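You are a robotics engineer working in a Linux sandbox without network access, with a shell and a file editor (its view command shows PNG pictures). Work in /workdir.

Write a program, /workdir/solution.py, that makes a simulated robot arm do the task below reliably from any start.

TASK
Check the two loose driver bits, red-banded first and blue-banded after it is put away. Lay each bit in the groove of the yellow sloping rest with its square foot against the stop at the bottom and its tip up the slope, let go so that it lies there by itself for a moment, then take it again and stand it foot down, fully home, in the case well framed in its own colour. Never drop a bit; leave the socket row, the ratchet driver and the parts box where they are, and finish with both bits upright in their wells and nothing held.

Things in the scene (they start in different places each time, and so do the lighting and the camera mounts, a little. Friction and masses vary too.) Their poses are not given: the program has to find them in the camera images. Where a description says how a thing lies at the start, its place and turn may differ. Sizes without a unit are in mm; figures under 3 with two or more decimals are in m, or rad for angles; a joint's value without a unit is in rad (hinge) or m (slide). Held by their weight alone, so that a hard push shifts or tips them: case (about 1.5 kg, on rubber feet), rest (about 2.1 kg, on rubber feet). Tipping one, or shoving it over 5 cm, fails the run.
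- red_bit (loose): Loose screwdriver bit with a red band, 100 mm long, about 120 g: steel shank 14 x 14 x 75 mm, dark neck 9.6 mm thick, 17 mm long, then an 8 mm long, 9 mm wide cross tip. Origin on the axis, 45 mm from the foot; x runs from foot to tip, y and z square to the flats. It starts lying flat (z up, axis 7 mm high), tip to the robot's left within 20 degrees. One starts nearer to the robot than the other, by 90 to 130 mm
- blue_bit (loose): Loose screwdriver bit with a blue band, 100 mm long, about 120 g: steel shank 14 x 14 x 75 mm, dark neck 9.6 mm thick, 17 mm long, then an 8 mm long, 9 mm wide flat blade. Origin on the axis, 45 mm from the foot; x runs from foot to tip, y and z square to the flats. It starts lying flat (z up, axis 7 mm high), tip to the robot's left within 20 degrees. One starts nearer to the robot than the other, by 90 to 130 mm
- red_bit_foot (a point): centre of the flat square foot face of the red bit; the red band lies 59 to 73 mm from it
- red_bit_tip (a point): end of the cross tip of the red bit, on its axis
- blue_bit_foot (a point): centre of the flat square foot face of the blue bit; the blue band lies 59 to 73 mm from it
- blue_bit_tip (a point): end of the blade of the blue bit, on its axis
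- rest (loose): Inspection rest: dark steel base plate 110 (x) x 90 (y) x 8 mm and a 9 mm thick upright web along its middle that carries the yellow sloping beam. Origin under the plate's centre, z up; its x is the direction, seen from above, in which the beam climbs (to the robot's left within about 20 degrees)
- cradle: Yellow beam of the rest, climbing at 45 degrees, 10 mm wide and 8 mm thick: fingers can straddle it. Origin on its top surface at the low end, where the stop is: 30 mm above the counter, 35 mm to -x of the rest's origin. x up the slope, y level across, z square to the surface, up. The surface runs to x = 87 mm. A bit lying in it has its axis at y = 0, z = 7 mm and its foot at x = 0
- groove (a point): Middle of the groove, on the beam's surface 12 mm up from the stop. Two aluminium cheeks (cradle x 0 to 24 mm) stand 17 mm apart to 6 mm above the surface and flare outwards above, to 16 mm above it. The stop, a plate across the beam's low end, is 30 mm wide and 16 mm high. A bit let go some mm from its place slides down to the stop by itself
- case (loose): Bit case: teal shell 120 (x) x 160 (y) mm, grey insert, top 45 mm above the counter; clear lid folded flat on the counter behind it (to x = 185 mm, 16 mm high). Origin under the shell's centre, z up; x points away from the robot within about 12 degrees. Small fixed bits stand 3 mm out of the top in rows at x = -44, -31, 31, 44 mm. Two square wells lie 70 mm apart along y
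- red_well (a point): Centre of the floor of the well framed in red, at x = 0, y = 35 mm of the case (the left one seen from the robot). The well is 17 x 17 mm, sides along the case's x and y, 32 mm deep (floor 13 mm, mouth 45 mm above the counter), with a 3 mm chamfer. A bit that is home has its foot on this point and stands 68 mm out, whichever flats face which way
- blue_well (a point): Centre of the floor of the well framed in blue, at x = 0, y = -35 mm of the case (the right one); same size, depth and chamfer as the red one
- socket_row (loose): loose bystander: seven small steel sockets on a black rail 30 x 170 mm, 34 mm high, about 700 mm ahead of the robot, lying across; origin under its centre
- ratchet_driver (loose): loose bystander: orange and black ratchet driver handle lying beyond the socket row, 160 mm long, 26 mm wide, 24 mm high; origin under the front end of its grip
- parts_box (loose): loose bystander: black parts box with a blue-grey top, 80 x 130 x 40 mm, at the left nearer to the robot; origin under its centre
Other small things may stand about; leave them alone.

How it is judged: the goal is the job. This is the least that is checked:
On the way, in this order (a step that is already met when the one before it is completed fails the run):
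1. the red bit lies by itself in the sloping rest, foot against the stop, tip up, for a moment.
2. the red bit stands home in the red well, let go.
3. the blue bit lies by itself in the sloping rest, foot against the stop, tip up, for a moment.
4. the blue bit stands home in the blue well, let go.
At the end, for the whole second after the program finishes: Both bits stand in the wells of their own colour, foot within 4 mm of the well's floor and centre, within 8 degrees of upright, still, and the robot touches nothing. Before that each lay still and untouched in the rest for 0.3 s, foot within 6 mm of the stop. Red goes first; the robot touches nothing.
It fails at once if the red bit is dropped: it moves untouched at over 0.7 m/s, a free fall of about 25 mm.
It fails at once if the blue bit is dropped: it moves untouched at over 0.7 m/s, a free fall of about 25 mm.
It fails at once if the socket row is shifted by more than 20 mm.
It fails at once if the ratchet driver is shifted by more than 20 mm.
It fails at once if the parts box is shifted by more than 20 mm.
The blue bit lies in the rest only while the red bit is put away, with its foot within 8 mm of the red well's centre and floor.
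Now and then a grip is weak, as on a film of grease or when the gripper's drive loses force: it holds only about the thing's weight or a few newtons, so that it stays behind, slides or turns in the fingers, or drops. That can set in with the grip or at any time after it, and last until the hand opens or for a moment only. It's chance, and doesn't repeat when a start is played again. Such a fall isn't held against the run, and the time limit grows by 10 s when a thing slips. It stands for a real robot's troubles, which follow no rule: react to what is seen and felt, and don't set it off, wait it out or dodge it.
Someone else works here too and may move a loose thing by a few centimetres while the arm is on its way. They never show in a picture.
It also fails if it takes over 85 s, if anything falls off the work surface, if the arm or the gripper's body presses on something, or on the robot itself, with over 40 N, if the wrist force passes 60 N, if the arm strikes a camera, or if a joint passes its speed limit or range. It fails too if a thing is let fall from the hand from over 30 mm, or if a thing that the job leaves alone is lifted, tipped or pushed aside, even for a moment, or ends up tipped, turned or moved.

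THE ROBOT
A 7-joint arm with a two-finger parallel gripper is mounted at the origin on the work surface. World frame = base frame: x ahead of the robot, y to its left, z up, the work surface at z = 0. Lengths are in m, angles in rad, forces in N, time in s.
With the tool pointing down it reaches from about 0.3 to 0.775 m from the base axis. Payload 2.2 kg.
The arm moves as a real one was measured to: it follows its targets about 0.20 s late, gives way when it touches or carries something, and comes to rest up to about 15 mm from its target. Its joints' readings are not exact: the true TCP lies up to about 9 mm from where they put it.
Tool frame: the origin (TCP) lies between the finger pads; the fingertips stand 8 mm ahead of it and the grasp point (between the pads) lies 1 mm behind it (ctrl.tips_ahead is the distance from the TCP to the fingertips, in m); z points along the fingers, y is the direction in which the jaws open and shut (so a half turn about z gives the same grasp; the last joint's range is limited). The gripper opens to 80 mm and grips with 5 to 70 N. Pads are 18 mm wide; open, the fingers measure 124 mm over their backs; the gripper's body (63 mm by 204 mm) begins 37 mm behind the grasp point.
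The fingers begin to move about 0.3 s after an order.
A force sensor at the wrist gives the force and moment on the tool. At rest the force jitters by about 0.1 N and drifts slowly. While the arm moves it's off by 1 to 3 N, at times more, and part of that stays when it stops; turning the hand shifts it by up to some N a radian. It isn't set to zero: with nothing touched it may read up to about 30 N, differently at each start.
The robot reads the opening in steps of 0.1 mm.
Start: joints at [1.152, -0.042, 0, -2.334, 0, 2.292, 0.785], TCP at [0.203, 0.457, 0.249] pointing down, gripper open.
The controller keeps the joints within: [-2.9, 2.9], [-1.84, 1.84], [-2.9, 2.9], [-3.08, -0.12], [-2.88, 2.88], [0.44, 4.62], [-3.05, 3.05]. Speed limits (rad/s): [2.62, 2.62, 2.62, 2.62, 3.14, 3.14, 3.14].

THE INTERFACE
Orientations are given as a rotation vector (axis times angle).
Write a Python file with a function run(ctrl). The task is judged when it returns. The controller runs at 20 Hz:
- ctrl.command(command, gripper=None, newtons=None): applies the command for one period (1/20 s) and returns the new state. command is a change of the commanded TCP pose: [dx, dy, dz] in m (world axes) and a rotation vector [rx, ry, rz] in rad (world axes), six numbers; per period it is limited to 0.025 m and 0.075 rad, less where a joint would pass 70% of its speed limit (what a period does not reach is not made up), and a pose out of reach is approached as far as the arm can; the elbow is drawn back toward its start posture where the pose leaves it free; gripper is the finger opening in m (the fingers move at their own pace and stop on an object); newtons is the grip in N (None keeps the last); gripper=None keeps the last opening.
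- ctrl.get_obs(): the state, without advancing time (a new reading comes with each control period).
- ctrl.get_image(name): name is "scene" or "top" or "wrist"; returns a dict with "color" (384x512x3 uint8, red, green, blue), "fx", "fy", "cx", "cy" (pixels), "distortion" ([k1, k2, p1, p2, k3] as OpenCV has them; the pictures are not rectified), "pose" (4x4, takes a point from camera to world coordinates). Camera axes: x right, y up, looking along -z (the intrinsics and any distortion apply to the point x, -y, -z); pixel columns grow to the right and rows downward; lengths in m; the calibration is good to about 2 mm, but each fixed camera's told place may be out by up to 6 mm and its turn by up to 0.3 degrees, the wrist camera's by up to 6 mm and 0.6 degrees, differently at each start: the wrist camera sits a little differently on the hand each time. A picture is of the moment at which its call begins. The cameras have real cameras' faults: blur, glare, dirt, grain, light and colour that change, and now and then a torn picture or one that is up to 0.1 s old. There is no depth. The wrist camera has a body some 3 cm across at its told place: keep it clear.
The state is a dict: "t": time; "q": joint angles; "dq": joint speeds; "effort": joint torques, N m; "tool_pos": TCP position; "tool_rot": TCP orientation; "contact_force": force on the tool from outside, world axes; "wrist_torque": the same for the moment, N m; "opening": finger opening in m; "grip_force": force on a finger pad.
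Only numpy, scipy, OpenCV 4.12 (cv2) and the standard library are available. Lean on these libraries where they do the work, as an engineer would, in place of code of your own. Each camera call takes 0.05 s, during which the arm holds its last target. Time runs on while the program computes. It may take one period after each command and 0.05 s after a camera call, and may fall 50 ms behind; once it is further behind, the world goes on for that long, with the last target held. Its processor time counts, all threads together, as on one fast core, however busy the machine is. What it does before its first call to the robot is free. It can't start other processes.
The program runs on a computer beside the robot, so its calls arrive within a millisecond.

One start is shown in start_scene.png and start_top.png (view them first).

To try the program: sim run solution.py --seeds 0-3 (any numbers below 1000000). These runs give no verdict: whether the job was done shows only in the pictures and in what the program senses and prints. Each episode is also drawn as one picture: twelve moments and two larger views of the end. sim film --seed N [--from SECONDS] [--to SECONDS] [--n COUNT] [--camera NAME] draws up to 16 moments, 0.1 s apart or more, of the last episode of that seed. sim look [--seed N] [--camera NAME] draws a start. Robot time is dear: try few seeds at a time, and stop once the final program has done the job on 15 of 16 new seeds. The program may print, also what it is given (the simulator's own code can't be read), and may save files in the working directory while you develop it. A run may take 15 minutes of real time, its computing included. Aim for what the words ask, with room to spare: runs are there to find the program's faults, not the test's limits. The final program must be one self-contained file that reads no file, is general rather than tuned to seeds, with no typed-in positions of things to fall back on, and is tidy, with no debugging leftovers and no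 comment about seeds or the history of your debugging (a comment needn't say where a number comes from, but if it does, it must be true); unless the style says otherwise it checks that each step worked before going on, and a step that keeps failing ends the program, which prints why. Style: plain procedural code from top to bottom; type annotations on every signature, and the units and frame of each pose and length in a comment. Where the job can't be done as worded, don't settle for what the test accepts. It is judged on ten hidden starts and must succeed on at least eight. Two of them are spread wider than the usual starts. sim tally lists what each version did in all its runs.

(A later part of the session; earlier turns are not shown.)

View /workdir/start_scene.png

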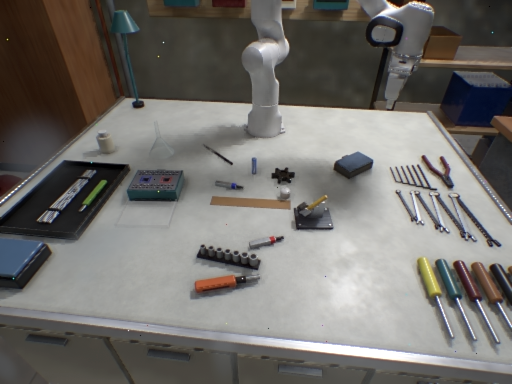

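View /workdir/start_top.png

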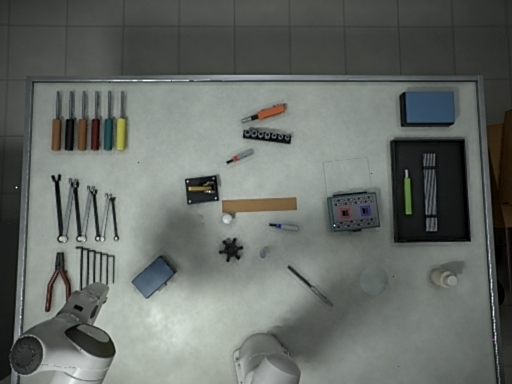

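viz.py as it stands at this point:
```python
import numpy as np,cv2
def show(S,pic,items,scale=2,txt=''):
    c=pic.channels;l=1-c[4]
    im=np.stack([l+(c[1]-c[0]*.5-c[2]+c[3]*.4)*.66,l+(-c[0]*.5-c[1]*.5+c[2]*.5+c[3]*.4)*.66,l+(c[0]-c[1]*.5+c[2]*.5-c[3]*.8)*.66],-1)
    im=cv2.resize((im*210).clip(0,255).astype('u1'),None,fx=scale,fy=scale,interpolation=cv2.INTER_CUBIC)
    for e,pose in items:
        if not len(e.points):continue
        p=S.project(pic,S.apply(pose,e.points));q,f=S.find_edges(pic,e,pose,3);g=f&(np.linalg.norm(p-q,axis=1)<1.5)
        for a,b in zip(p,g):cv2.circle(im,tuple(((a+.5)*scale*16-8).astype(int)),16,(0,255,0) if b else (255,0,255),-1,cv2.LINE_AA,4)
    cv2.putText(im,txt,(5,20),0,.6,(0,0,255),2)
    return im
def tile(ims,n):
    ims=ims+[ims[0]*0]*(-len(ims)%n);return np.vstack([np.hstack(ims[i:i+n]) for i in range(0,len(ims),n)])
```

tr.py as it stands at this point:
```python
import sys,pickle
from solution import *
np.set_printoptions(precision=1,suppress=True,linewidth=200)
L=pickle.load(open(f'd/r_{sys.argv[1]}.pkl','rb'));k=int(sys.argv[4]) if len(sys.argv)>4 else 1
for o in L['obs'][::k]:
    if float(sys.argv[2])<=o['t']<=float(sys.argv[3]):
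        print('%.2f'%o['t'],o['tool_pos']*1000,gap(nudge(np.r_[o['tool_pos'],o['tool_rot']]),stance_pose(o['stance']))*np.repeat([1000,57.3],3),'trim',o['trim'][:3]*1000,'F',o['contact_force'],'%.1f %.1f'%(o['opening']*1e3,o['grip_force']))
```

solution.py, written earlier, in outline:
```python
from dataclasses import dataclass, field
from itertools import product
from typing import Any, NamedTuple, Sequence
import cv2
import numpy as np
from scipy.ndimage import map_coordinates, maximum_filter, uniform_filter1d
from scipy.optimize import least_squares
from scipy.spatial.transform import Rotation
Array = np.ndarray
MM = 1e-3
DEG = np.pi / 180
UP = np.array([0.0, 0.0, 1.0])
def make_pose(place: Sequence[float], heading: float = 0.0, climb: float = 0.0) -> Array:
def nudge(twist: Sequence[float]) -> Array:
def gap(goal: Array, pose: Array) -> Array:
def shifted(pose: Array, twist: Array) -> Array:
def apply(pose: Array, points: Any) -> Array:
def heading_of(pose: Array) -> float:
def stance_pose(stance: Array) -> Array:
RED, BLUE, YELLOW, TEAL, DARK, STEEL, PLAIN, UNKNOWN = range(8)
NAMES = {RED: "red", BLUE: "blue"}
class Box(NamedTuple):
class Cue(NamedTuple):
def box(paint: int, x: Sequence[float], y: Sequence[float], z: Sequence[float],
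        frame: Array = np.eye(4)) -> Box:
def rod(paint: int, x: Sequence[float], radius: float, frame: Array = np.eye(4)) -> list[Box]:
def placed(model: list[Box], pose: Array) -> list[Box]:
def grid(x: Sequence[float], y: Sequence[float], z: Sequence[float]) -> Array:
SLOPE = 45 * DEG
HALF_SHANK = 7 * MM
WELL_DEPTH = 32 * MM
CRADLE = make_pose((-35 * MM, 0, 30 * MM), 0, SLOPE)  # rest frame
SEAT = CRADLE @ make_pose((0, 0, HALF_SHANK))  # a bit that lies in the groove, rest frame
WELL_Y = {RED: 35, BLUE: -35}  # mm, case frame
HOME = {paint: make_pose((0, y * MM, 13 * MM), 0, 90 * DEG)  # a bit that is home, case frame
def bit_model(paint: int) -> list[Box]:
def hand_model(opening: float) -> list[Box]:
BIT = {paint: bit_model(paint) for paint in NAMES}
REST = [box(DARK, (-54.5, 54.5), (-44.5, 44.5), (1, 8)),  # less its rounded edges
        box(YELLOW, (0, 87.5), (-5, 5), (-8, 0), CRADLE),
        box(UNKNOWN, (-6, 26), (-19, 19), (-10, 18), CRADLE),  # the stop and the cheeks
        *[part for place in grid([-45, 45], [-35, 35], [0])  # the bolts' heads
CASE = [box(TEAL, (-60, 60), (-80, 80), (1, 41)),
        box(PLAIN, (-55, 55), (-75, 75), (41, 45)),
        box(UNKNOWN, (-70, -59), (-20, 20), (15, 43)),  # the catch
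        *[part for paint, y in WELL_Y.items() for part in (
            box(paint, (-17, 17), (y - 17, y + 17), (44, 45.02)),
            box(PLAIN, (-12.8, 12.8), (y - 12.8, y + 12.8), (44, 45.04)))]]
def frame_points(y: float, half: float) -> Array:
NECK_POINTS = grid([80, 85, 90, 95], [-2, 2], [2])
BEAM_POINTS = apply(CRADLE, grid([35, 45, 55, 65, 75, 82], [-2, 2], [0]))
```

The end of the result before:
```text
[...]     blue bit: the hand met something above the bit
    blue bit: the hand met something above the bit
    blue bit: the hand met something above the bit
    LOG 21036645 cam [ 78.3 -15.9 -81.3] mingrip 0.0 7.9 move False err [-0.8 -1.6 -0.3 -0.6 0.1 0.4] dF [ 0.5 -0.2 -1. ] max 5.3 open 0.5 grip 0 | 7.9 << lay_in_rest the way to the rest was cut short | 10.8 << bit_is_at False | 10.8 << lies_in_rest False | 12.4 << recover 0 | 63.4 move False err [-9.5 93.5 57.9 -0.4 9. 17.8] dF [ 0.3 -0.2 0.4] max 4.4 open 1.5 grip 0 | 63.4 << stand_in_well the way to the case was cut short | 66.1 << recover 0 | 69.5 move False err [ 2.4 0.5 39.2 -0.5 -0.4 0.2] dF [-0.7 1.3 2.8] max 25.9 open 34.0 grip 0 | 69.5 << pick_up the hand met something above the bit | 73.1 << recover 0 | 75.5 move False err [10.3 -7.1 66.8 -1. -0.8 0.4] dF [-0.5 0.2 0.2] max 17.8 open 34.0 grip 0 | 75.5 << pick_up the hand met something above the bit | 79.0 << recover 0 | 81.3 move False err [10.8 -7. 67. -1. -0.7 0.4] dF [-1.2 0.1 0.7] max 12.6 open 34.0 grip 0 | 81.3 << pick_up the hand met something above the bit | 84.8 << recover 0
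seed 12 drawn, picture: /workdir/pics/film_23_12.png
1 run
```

```bash
cd /workdir && grep -v "search\|bit_is" d/r_21036645.txt | cut -c1-150; sim film --seed 12 --from 62.5 --to 77 --n 16
```

View /workdir/pics/film_23_12.png

```text
  0.0   calib True [ 78.3 -15.9 -81.3]
  0.0 >> pick_up 0
  3.5   move True err [-0.8 -0.2 -1.1 -0.2  0.3 -0.1] dF [-1.1 -0.2  0.5] max 4.2 open 34.0 grip 0
  3.5    fit#0 10 q=0.71 [ 527.  -182.9    5.2] d [ 0.6 -1.8 -3.1  0.2 -0.2 -1.3]
  3.5    fit#1 10 q=0.72 [ 526.9 -182.6    5.8] d [ 0.5 -2.9 -4.8  0.1 -0.1 -0.7]
  3.5    fit#2 10 q=0.72 [ 526.9 -182.5    5.9] d [ 0.1 -3.4 -6.   0.1 -0.1 -1.5]
  4.9   move True err [ 1.4  1.6  1.1  0.1 -0.1 -0. ] dF [ 0.9  0.5 -0.5] max 2.3 open 34.0 grip 0
  5.2   feel True went 0.8 of 10.0 aside [-0.7 -1.8  0. ] dF [-1.8 -0.3  3.2] max 3.7 z 12.6
  5.8   jaws 13.6 grip 40
  5.8 << pick_up True
  5.8 >> lay_in_rest 0
  7.1 !! injected
  7.9   move False err [-0.8 -1.6 -0.3 -0.6  0.1  0.4] dF [ 0.5 -0.2 -1. ] max 5.3 open 0.5 grip 0
  7.9 << lay_in_rest the way to the rest was cut short
  7.9 >> recover 0 1
  8.7   jaws 33.9 grip 0
  9.5   move True err [ 0.3  0.4  2.8 -0.1 -0.3 -0.1] dF [0.5 0.1 0.2] max 1.1 open 34.0 grip 0
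  9.5 >> lies_in_rest 0
 10.6   move True err [ 0.4 -2.6 -0.6  0.2  0.1 -0.4] dF [-0.7 -0.2 -0.5] max 2.4 open 34.0 grip 0
 10.6    fit#3 29 q=0.94 [484.3 169.9  64.2] d [ 0.2  0.3  2.7 -0.6  0.2 -0.2]
 10.7    fit#4 10 q=0.18 [486.6 175.7  86. ] d [ 1.  -1.   0.2 -0.3  0.   0.1]
 10.8    fit#5 10 q=0.14 [486.5 175.8  85.9] d [ 0.8 -0.9  0.1 -0.4 -0.2  0.2]
 10.8    fit#6 10 q=0.15 [486.5 175.8  85.9] d [ 0.8 -0.9  0.2 -0.4 -0.2  0.2]
 10.8 << lies_in_rest False
 10.8 >> find_bit 0
 12.4   move True err [-1.1 -0.8 -4.4  0.1  0.5  0. ] dF [-0.1  0.2 -0.3] max 4.2 open 34.0 grip 0
 12.4    fit#7 10 q=0.87 [381.3 168.5   9.6] d [ 0.7 -0.4  5.5  1.8  0.5 -0.6]
 12.4 << find_bit True
 12.4 << recover 0
 12.4 >> pick_up 0
 14.0   move True err [ 0.8 -0.  -0.   0.2  0.1 -0.4] dF [ 0.7 -0.   0.7] max 4.5 open 34.0 grip 0
 14.0    fit#8 10 q=0.88 [378.8 173.8  10.2] d [ 0.2 -0.2  0.6  0.2 -0.3  1.2]
 15.2   move True err [ 0.7 -0.3 -1.5  0.   0.2 -0.2] dF [-0.7 -0.  -0.5] max 1.8 open 34.0 grip 0
 15.8   feel True went 3.6 of 10.0 aside [-0.8  0.4  0. ] dF [-4.6 -2.1  8.2] max 9.6 z 11.5
 16.4   jaws 13.6 grip 40
 16.4 << pick_up True
 16.4 >> lay_in_rest 0
 18.7   move True err [ 0.2 -0.   0.5 -0.4 -0.3  0.6] dF [ 0.2  0.1 -1.8] max 6.0 open 13.6 grip 40
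 18.7    fit#9 10 q=0.77 [444.8 141.1 116.6] d [ 0.3  1.1  0.6  0.1  0.1 -0. ]
 18.7    fit#10 10 q=0.88 [444.6 140.3 115.6] d [-0.   0.3 -0.4 -0.   0.   0.1]
 18.7   grip True [-45.1   0.    3.    0.1] -> [-43.   -0.1   5.2   2.2]
 18.9    fit#11 19 q=0.97 [479.9 167.7  40. ] d [ 1.4  1.5 -2.8 -0.5  0.3  0.3]
 20.2   move True err [-0.6  0.9 -1.7  0.   0.2  0.4] dF [0.1 0.3 0.3] max 1.3 open 13.6 grip 40
 21.0   feel True went 13.4 of 24.0 aside [0.9 0.7 0.8] dF [-4.5 -5.   8.2] max 10.6 z 76.1
 21.4   move True err [ 0.8  0.1 -0.2  0.  -0.1 -0. ] dF [ 4.1  5.1 -8.2] max 10.5 open 13.6 grip 40
 21.9   feel True went 9.0 of 18.0 aside [ 0.  -0.9  0.9] dF [1.6 2.2 4.9] max 5.6 z 70.9
 22.6   jaws 33.9 grip 0
 22.6    fit#12 10 q=0.83 [482.  176.9  84.3] d [-0.7  1.2 -0.2  1.   0.3  0.7]
 22.6 << lay_in_rest True
 22.6 >> take_from_rest 0
 24.7   move True err [ 0.9 -0.6 -1.1  0.3 -0.1 -0.4] dF [0.3 0.  1.1] max 2.9 open 34.0 grip 0
 24.7    fit#13 29 q=0.98 [485.8 175.1  64.4] d [-1.3 -0.  -0.4 -0.1 -1.3 -0.1]
 26.8   move True err [-1.  -0.4 -1.  -0.1  0.2  0. ] dF [-0.4 -0.2 -0.6] max 2.1 open 34.0 grip 0
 27.5   jaws 13.6 grip 40
 27.5 << take_from_rest True
 27.5 >> stand_in_well 0
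 30.7   move True err [ 1.6  3.4 -0.   0.1 -0.1  0.2] dF [ 0.2  0.6 -1.2] max 3.8 open 13.6 grip 40
 30.7    fit#14 10 q=1.00 [ 532.1 -238.1  146.9] d [ 0.   0.1 -0.1 -0.  -0.3 -0. ]
 30.7    fit#15 10 q=1.00 [ 531.9 -238.1  147. ] d [-0.1  0.  -0.  -0.1 -0.4 -0. ]
 30.7   grip True [-32.8   0.   58.4  60.1] -> [-32.5  -0.1  58.7  60.4]
 30.8    fit#16 7 q=0.94 [ 619.2 -267.9   52.1] d [ 0.9 -0.9 -3.  -0.9 -0.8  0.4]
 33.2   move True err [ 1.  -0.3 -0.1 -0.1 -0.1  0.6] dF [-0.1 -1.7  1.1] max 3.8 open 13.6 grip 40
 33.2    fit#17 10 q=0.91 [ 620.2 -267.9  128.1] d [ 0.1  0.1 -0.1  0.  -0.  -0. ]
 33.2    fit#18 10 q=0.91 [ 620.3 -267.9  127.8] d [ 0.2  0.1 -0.4  0.1 -0.  -0. ]
 33.2   grip True [-32.5  -0.1  58.7  60.4] -> [-32.5  -0.2  58.8  60.4]
 33.3    fit#19 7 q=0.97 [ 621.5 -265.7   52.5] d [ 0.1  0.4 -0.1 -0.8 -0.5  0.2]
 35.0   move True err [-0.2 -0.7  1.1  0.3 -0.1 -0.3] dF [-0.4 -0.1  0.7] max 1.1 open 13.6 grip 40
 35.0    fit#20 10 q=0.88 [ 621.2 -266.4  127.7] d [ 0.   0.1 -0.   0.   0.  -0. ]
 35.0    fit#21 10 q=0.72 [ 620.1 -266.4  127.7] d [ 0.4 -0.2  0.1  0.1  0.9  0. ]
 35.0   grip True [-32.5  -0.2  58.8  60.4] -> [-32.5  -0.3  58.8  60.4]
 35.1    fit#22 7 q=0.97 [ 621.9 -265.3   52.5] d [-0.   0.  -0.4 -0.6 -1.  -0. ]
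 36.9   feel True went 9.8 of 49.0 aside [-0.3  0.8  0. ] dF [ 0.  -0.2 12.2] max 12.2 z 117.9
 38.0   move True err [-3.7  2.3 -5.6  0.4  0.6 -0.2] dF [ -0.3   0.2 -12.6] max 15.1 open 13.6 grip 40
 38.0    fit#23 10 q=0.91 [ 613.4 -261.2  121.2] d [ 0.1 -0.   0.1 -0.2 -0.8 -0. ]
 38.0    fit#24 10 q=0.62 [ 612.3 -260.9  121.1] d [ 0.4 -0.1 -0.  -0.1 -0.7  0. ]
 38.0   grip True [-32.5  -0.3  58.8  60.4] -> [-31.6  -0.3  59.2  61.2]
 38.2    fit#25 7 q=0.95 [ 622.2 -264.5   52.6] d [-0.4  0.3 -0.2 -0.6 -0.8  0.1]
 40.0   move True err [-1.7  0.5 -1.5  0.   0.3  0.1] dF [ 0.1 -0.  -0.2] max 1.1 open 13.6 grip 40
 40.0    fit#26 10 q=0.85 [ 620.4 -263.9  125.2] d [ 0.   0.   0.  -0.  -0.1  0. ]
 40.0    fit#27 10 q=0.56 [ 620.7 -264.1  125.1] d [ 0.3 -0.1 -0.2  0.2  1.8  0. ]
 40.0   grip True [-31.6  -0.3  59.2  61.2] -> [-31.5  -0.3  59.3  61.3]
 40.2    fit#28 7 q=0.97 [ 622.4 -264.4   52.9] d [-0.4  0.5  0.1 -0.2 -0.7 -0. ]
 40.8   move True err [-0.9  0.6 -0.9 -0.1  0.1  0.2] dF [0.3 0.1 0.2] max 0.6 open 13.6 grip 40
 40.8    fit#29 10 q=0.87 [ 621.4 -263.9  126.1] d [-0.  0. -0.  0. -0.  0.]
 40.8    fit#30 10 q=0.73 [ 620.2 -263.9  126.4] d [ 0.3 -0.3  0.3  0.   0.5  0. ]
 40.8   grip True [-31.5  -0.3  59.3  61.3] -> [-31.5  -0.3  59.3  61.3]
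 40.9    fit#31 7 q=0.99 [ 622.3 -264.4   52.5] d [-0.6  0.3 -0.6 -0.6 -0.9  0. ]
 42.7   feel True went 39.3 of 49.0 aside [ 1.5 -0.9  0. ] dF [-2.7  0.8  6.8] max 7.4 z 86.8
 43.4   jaws 33.9 grip 0
 43.4 >> is_home 0
 44.8   move True err [ 0.2  0.8  0.2  0.2  0.1 -0.1] dF [0.4 0.1 0.3] max 2.4 open 34.0 grip 0
 44.8    fit#32 10 q=0.93 [ 622.7 -265.3   87.6] d [ 1.  -1.3  1.1  0.7  0.3  0.1]
 44.8 << is_home True
 44.8 << stand_in_well True
 44.8 >> pick_up 1
 48.1   move True err [ 0.3  0.8 -0.8  0.3  0.2  0. ] dF [-0.8 -0.2  0.7] max 3.3 open 34.0 grip 0
 48.1    fit#33 9 q=0.69 [474.9  10.3   5.2] d [ 0.3 -1.5 -1.8 -0.3 -0.6 -0.8]
 48.1    fit#34 9 q=0.73 [474.5  11.5   7.9] d [ 0.7 -1.6 -4.1 -0.5 -0.7  0.4]
 48.1    fit#35 9 q=0.73 [474.5  11.5   7.9] d [ 0.7 -2.3 -4.  -0.5 -0.7  0. ]
 49.9   move True err [ 0.7 -0.5  0.5 -0.1  0.  -0.3] dF [ 0.5 -0.2 -0.8] max 2.5 open 34.0 grip 0
 50.3   feel True went 3.1 of 10.0 aside [ 0.2 -0.9  0. ] dF [-5.1 -1.   8.5] max 10.0 z 11.8
 51.0   jaws 13.6 grip 40
 51.0 << pick_up True
 51.0 >> lay_in_rest 1
 53.2   move True err [ 0.9 -1.6  0.1 -0.4 -0.2  0.3] dF [-0.1  0.2 -2.5] max 4.1 open 13.6 grip 40
 53.2    fit#36 9 q=0.75 [446.3 144.6 114.7] d [ 0.4  1.8  0.8  0.1  0.1 -0. ]
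 53.2    fit#37 9 q=0.83 [445.7 143.8 113.5] d [-0.1  1.  -0.5  1.7 -0.2 -0.1]
 53.2   grip True [-44.6   0.    2.3  -0.4] -> [-41.1  -0.4   6.2   3.6]
 53.4    fit#38 19 q=0.99 [480.  167.6  39.9] d [ 1.8  1.6 -4.5 -0.4  0.3  0.1]
 54.7   move True err [-0.7  0.3 -1.7  0.1  0.2  0.3] dF [ 0.  -0.2  0.2] max 1.5 open 13.6 grip 40
 55.5   feel True went 13.7 of 24.0 aside [0.8 1.1 1.3] dF [-2.6 -4.   6.6] max 8.2 z 75.0
 55.9   move True err [ 0.7 -1.2 -0.8 -0.  -0.1 -0.2] dF [ 2.8  4.1 -6.7] max 8.4 open 13.6 grip 40
 56.4   feel True went 7.2 of 18.0 aside [ 0.1 -0.4  0.4] dF [1.6 1.5 6.1] max 6.5 z 69.8
 57.1   jaws 33.9 grip 0
 57.1    fit#39 9 q=0.75 [483.1 176.7  84.5] d [ 0.1  0.7 -0.1  0.7 -0.1  1. ]
 57.1 << lay_in_rest True
 57.1 >> take_from_rest 1
 59.3   move True err [ 1.  -0.2 -0.5  0.3 -0.1 -0.4] dF [ 0.2 -0.6  0.1] max 3.0 open 34.0 grip 0
 59.3    fit#40 28 q=0.99 [485.8 175.1  64.3] d [-1.5  0.  -0.4 -0.1 -1.3 -0.1]
 60.6   move True err [-1.  -0.8 -0.8 -0.   0.3 -0.2] dF [ 0.2 -0.1  0. ] max 1.3 open 34.0 grip 0
 61.3   jaws 13.8 grip 40
 61.3 << take_from_rest True
 61.3 >> stand_in_well 1
 62.6 !! injected
 63.4   move False err [-9.5 93.5 57.9 -0.4  9.  17.8] dF [ 0.3 -0.2  0.4] max 4.4 open 1.5 grip 0
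 63.4 << stand_in_well the way to the case was cut short
 63.4 >> recover 1 3
 64.2   jaws 33.9 grip 0
 64.8   move True err [ 1.3  1.4 -0.1  0.1 -0.1  0.2] dF [-0.2  0.1  0.1] max 0.9 open 34.0 grip 0
 64.8 >> find_bit 1
 66.1   move True err [-0.1  0.9 -3.2  0.1  0.   0.1] dF [-0.   0.2 -0.4] max 4.0 open 34.0 grip 0
 66.1    fit#41 9 q=0.87 [ 525.3 -279.5    5.5] d [ 0.5  2.8 11.4 -2.3 -0.4  0. ]
 66.1 << find_bit True
 66.1 << recover 0
 66.1 >> pick_up 1
 68.5   move True err [ 1.2 -0.3  0.9 -0.2 -0.2  0.4] dF [ 0.3 -0.6  0.6] max 3.5 open 34.0 grip 0
 68.5    fit#42 9 q=0.89 [ 526.9 -273.     9. ] d [-1.1 -0.6  1.7  0.1  0.6  1.5]
 69.5   move False err [ 2.4  0.5 39.2 -0.5 -0.4  0.2] dF [-0.7  1.3  2.8] max 25.9 open 34.0 grip 0
 69.5 << pick_up the hand met something above the bit
 69.5 >> recover 1 0
 70.0   jaws 34.0 grip 0
 71.4   move True err [-2.1  0.8 -2.6  0.   0.4  0.1] dF [ 1.3 -1.  -3.9] max 5.5 open 34.0 grip 0
 71.4 >> find_bit 1
 73.1   move True err [ 0.1 -0.5 -1.2  0.1  0.  -0.2] dF [0.1 0.3 0.1] max 4.1 open 34.0 grip 0
 73.1    fit#43 9 q=0.99 [ 532.  -277.1    8.2] d [ 1.9 -0.8 10.7 -1.2 -0.3 -2.1]
 73.1 << find_bit True
 73.1 << recover 0
 73.1 >> pick_up 1
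 74.5   move True err [ 2.5 -2.3  4.  -0.6 -0.5  0.1] dF [-0.6 -0.1  2.6] max 12.2 open 34.0 grip 0
 74.5    fit#44 9 q=0.84 [ 526.9 -272.2    7.5] d [-1.  -0.3  0.2  1.   0.1  1.8]
 74.5    fit#45 9 q=0.89 [ 526.1 -271.4    6. ] d [ 0.5 -0.2  2.4  1.8  0.8 -0.5]
 75.5   move False err [10.3 -7.1 66.8 -1.  -0.8  0.4] dF [-0.5  0.2  0.2] max 17.8 open 34.0 grip 0
 75.5 << pick_up the hand met something above the bit
 75.5 >> recover 1 0
 76.0   jaws 34.0 grip 0
 77.2   move True err [-2.4  1.4 -3.1  0.4  0.4  0. ] dF [ 1.4 -0.3 -3.8] max 5.3 open 34.0 grip 0
 77.2 >> find_bit 1
 79.0   move True err [ 0.  -1.  -1.6  0.1  0.  -0.2] dF [-0.1  0.2  0.1] max 4.3 open 34.0 grip 0
 79.0    fit#46 9 q=0.96 [ 531.7 -276.7    6. ] d [ 1.5 -1.   7.   0.2  0.4 -2.3]
 79.0 << find_bit True
 79.0 << recover 0
 79.0 >> pick_up 1
 80.3   move True err [ 3.7 -2.   4.8 -0.7 -0.5  0.1] dF [-0.3 -0.   2.8] max 22.4 open 34.0 grip 0
 80.3    fit#47 9 q=0.79 [ 526.5 -271.9    6.9] d [-1.1 -0.4  0.6  1.2  0.7  2.4]
 80.3    fit#48 9 q=0.82 [ 526.1 -271.4    5.9] d [ 0.6  0.3  1.9  1.6  1.  -0.7]
 80.3    fit#49 9 q=0.80 [ 526.3 -271.8    6.6] d [0.2 0.7 0.3 1.3 0.9 0. ]
 81.3   move False err [10.8 -7.  67.  -1.  -0.7  0.4] dF [-1.2  0.1  0.7] max 12.6 open 34.0 grip 0
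 81.3 << pick_up the hand met something above the bit
 81.3 >> recover 1 0
 81.8   jaws 34.0 grip 0
 83.0   move True err [-2.6  1.6 -3.3  0.4  0.4 -0. ] dF [ 0.8 -0.1 -4.5] max 5.9 open 34.0 grip 0
 83.0 >> find_bit 1
 84.8   move True err [-0.  -1.  -1.6  0.1  0.  -0.2] dF [ 0.6 -0.   0.3] max 3.2 open 34.0 grip 0
 84.8    fit#50 9 q=0.96 [ 531.8 -277.     7.7] d [ 1.9 -0.7  6.2 -1.5 -0.2 -1.6]
 84.8 << find_bit True
 84.8 << recover 0
 84.8 >> pick_up 1
picture: /workdir/pics/part_5_12.png
```

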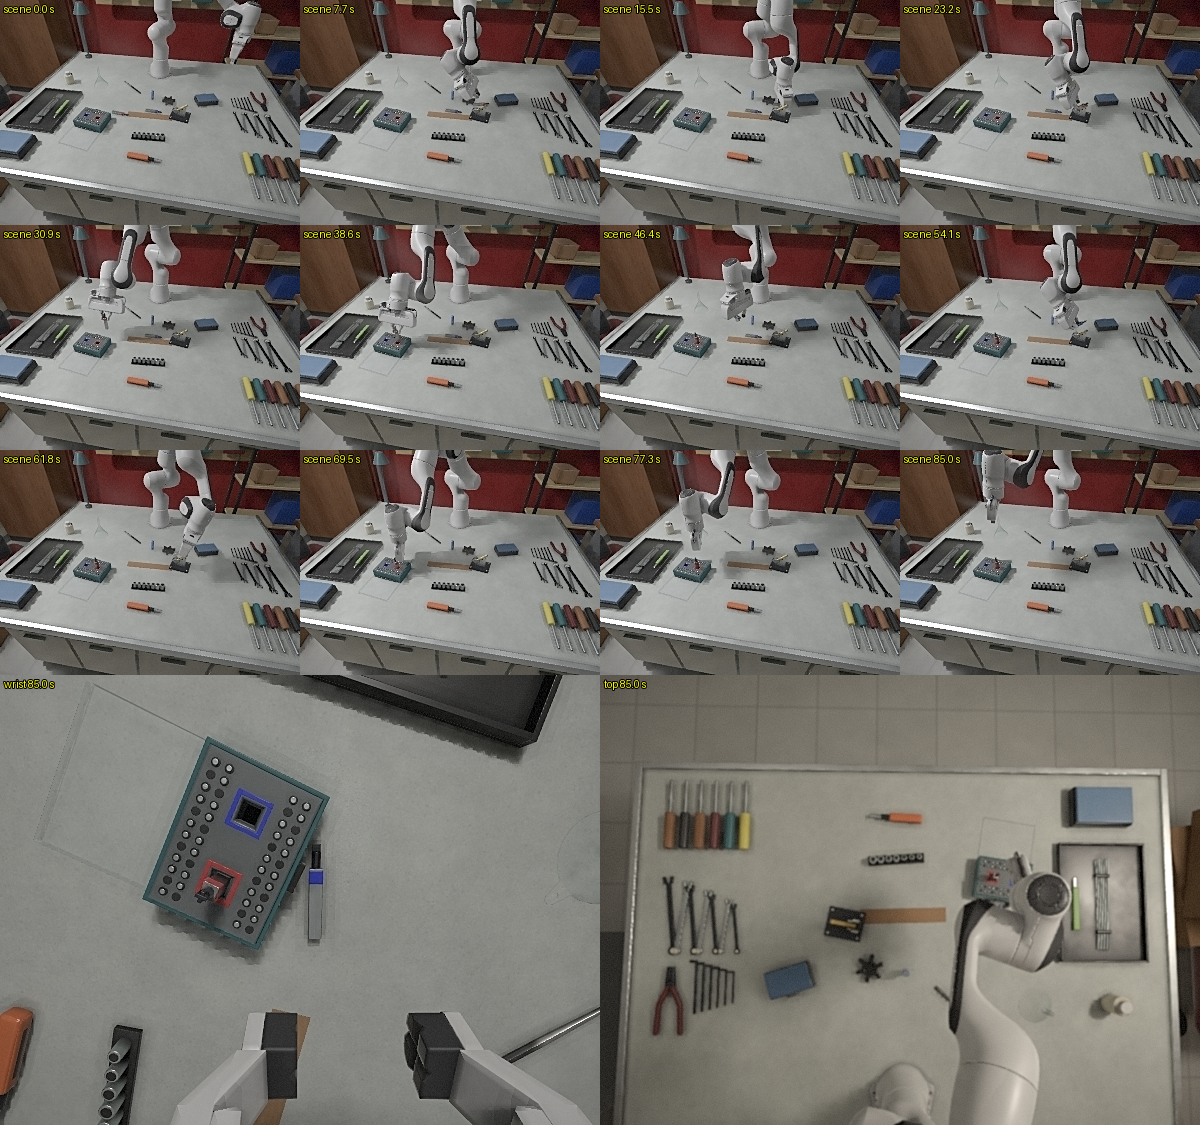

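```bash
cd /workdir && cat > z.py <<'E'
import sys,pickle,solution as S
from solution import *
from viz import *
L=pickle.load(open(f'd/r_{sys.argv[1]}.pkl','rb'));ims=[]
for pr in sys.argv[2:]:
    items=[]
    for k in map(int,pr.split(',')):
        i,p,a,(T,q)=L['fits'][k];pic=develop(L['shots'][i][1])._replace(pose=p)
        items.append((outline(pic,[Box(*b) for b in a[0]],T,[Box(*b) for b in a[4]]),T))
    im=show(S,pic,items,4)[550:1350,750:1400].copy();ims.append(im)
cv2.imwrite('d/m.png',tile(ims,3))
E
python3 z.py 21036645 14,16 20,22 29,31; python3 tr.py 21036645 35.1 37.2 2;python3 tr.py 21036645 41 42.7 2
```

View /workdir/d/m.png

```text
35.29 [ 621.7 -265.2  128. ] [ 1.1  0.6  3.  -0.4  0.1  0.7] trim [-1.1 -0.7  4.8] F [ 3.7 12.9 -4.3] 13.6 39.9
35.39 [ 621.7 -265.2  127.7] [ 1.1  0.5  5.9 -0.4  0.1  0.6] trim [-1.2 -0.7  4.6] F [ 4.1 13.1 -4. ] 13.6 39.9
35.49 [ 621.6 -265.5  125.8] [ 0.9  0.3  7.3 -0.  -0.2  0.2] trim [-1.3 -0.8  4.4] F [ 4.4 13.7 -3.9] 13.6 39.9
35.59 [ 620.7 -266.4  122.1] [ 0.  -0.7  6.8  0.1 -0.2  0. ] trim [-1.3 -0.8  4.2] F [ 4.2 13.6 -4.4] 13.6 39.9
35.69 [ 620.1 -267.5  118.6] [-0.6 -1.8  6.5 -0.2 -0.2  0.2] trim [-1.3 -0.7  4.1] F [ 2.6 15.6  3.2] 13.6 40.0
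35.79 [ 620.9 -267.1  118.7] [ 0.5 -1.7  8.3 -0.3 -0.3 -0. ] trim [-1.3 -0.5  4. ] F [ 1.9 13.2  0.3] 13.6 40.0
35.89 [ 621.2 -267.1  118.6] [ 1.1 -1.8 11.5 -0.2 -0.3 -0.2] trim [-1.3 -0.4  3.6] F [ 0.8 13.7  1.7] 13.6 40.0
35.99 [ 621.6 -267.2  118.5] [ 2.2 -2.  11.3 -0.4 -0.4  0.1] trim [-1.4 -0.3  3. ] F [-0.5 15.2  4.5] 13.6 40.0
36.09 [ 621.3 -267.2  118.4] [ 2.8 -2.5 11.2 -0.4 -0.5  0.4] trim [-1.5 -0.1  2.1] F [ 0.4 14.7  5.5] 13.6 40.0
36.19 [ 620.6 -266.9  118.3] [ 2.7 -2.7 11.1 -0.4 -0.7 -0.1] trim [-1.7  0.1  1.1] F [ 1.9 14.4  6.7] 13.6 40.0
36.29 [ 620.3 -266.7  118.3] [ 2.9 -2.8 11.1 -0.4 -0.9 -0.5] trim [-1.9  0.3  0.1] F [ 2.1 13.5  5.9] 13.6 40.0
36.39 [ 620.5 -266.2  118.3] [ 3.5 -2.4 11.1 -0.7 -0.9 -0.1] trim [-2.1  0.5 -0.9] F [ 1.2 12.8  5.2] 13.6 40.0
36.49 [ 620.5 -266.   118.1] [ 3.9 -2.4 11.  -1.  -0.8  0.4] trim [-2.3  0.7 -2. ] F [ 2.  14.4  6.7] 13.6 40.0
36.59 [ 620.1 -266.1  118.1] [ 3.8 -2.6 10.9 -0.7 -0.8  0.1] trim [-2.6  0.9 -3.1] F [ 3.7 12.4  6. ] 13.6 40.0
36.69 [ 619.7 -266.5  118.2] [ 3.4 -3.1 11.  -0.3 -0.9 -0.5] trim [-3.   1.2 -4.2] F [ 4.7 12.8  6. ] 13.6 40.0
36.79 [ 619.9 -266.2  118.1] [ 3.6 -2.7 10.9 -0.5 -0.8 -0.1] trim [-3.3  1.4 -5.3] F [ 4.  12.8  6.8] 13.8 40.0
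36.89 [ 620.1 -265.7  118. ] [ 3.8 -2.2 10.8 -0.8 -0.7  0.4] trim [-3.6  1.7 -6.4] F [ 3.5 12.5  7.1] 13.8 40.0
36.99 [ 620.  -265.9  117.9] [ 3.7 -2.4 -0.5 -0.6 -0.7  0.1] trim [-4.   1.9 -6.9] F [ 3.8 12.6  8. ] 13.6 40.0
37.09 [ 619.7 -266.1  118.5] [ 3.4 -2.6 -2.2 -0.3 -0.8 -0.7] trim [-4.3  2.2 -6.9] F [ 5.3 11.4  0.7] 13.6 40.0
37.19 [ 618.  -264.3  117.8] [ 1.7 -0.8 -5.3 -0.  -0.4 -0.6] trim [-4.6  2.4 -6.9] F [ 7.9 11.7 -3.3] 13.8 39.9
41.17 [ 620.5 -264.4  126.3] [-1.   0.2  0.9  0.2  0.1 -0.3] trim [ 0.2 -0.8  3.3] F [ 3.8 13.5 -4.5] 13.6 40.0
41.27 [ 620.5 -264.3  126.2] [-1.   0.3  4.   0.1  0.1 -0.2] trim [ 0.3 -0.9  3.3] F [ 3.7 13.3 -4. ] 13.6 40.0
41.38 [ 620.6 -263.9  124.7] [-0.8  0.7  5.8  0.   0.2  0.1] trim [ 0.4 -0.9  3.3] F [ 3.9 13.7 -4.4] 13.6 40.0
41.48 [ 620.7 -263.8  121.7] [-0.7  0.8  6.   0.   0.3  0.2] trim [ 0.4 -1.   3.2] F [ 3.6 12.4 -3.8] 13.6 40.0
41.58 [ 620.7 -264.1  117.9] [-0.8  0.5  5.5  0.1  0.3  0.1] trim [ 0.5 -1.   3.2] F [ 3.5 12.8 -4.1] 13.6 40.0
41.67 [ 620.5 -264.4  114. ] [-1.   0.2  4.8  0.2  0.3 -0. ] trim [ 0.6 -1.1  3.2] F [ 4.  13.3 -3.9] 13.6 40.0
41.77 [ 620.5 -264.5  110.4] [-1.   0.1  4.4  0.1  0.3  0. ] trim [ 0.7 -1.1  3.3] F [ 4.2 13.1 -4.3] 13.6 40.0
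41.88 [ 620.6 -264.4  107.3] [-0.8  0.2  4.6  0.   0.2  0.1] trim [ 0.8 -1.1  3.5] F [ 4.6 13.2 -4.4] 13.6 40.0
41.98 [ 620.8 -264.5  104.4] [-0.7  0.1  5.   0.   0.2  0.1] trim [ 0.8 -1.1  3.6] F [ 4.2 13.3 -4.5] 13.6 40.0
42.08 [ 620.8 -264.6  101.5] [-0.6  0.   5.4  0.   0.2  0.1] trim [ 0.9 -1.1  3.7] F [ 3.8 13.3 -4.5] 13.6 40.0
42.17 [ 621.  -264.5   98.5] [-0.5  0.1  5.6 -0.   0.2  0.1] trim [ 0.9 -1.1  3.8] F [ 3.6 13.9 -4.6] 13.6 40.0
42.27 [ 621.1 -264.3   95.3] [-0.4  0.2  5.7 -0.1  0.2  0.2] trim [ 1.  -1.1  3.9] F [ 3.2 12.7 -4.3] 13.6 40.0
42.38 [ 621.1 -264.3   92.1] [-0.4  0.2  5.6 -0.1  0.2  0.2] trim [ 1.  -1.1  3.9] F [ 3.5 13.3 -3.3] 13.6 40.0
42.48 [ 621.1 -264.4   88.8] [-0.4  0.1  5.6 -0.1  0.2  0.2] trim [ 1.1 -1.2  4. ] F [ 3.5 13.4 -4.2] 13.6 40.0
42.58 [ 621.8 -264.8   86.9] [ 0.3 -0.3  7.  -0.2 -0.   0.1] trim [ 1.1 -1.2  4. ] F [ 2.2 14.2 -0.2] 13.6 40.0
42.67 [ 622.  -264.9   86.9] [ 0.7 -0.4 10.2 -0.2 -0.1  0.1] trim [ 1.1 -1.1  3.9] F [ 1.5 14.3  1.1] 13.6 40.0
```

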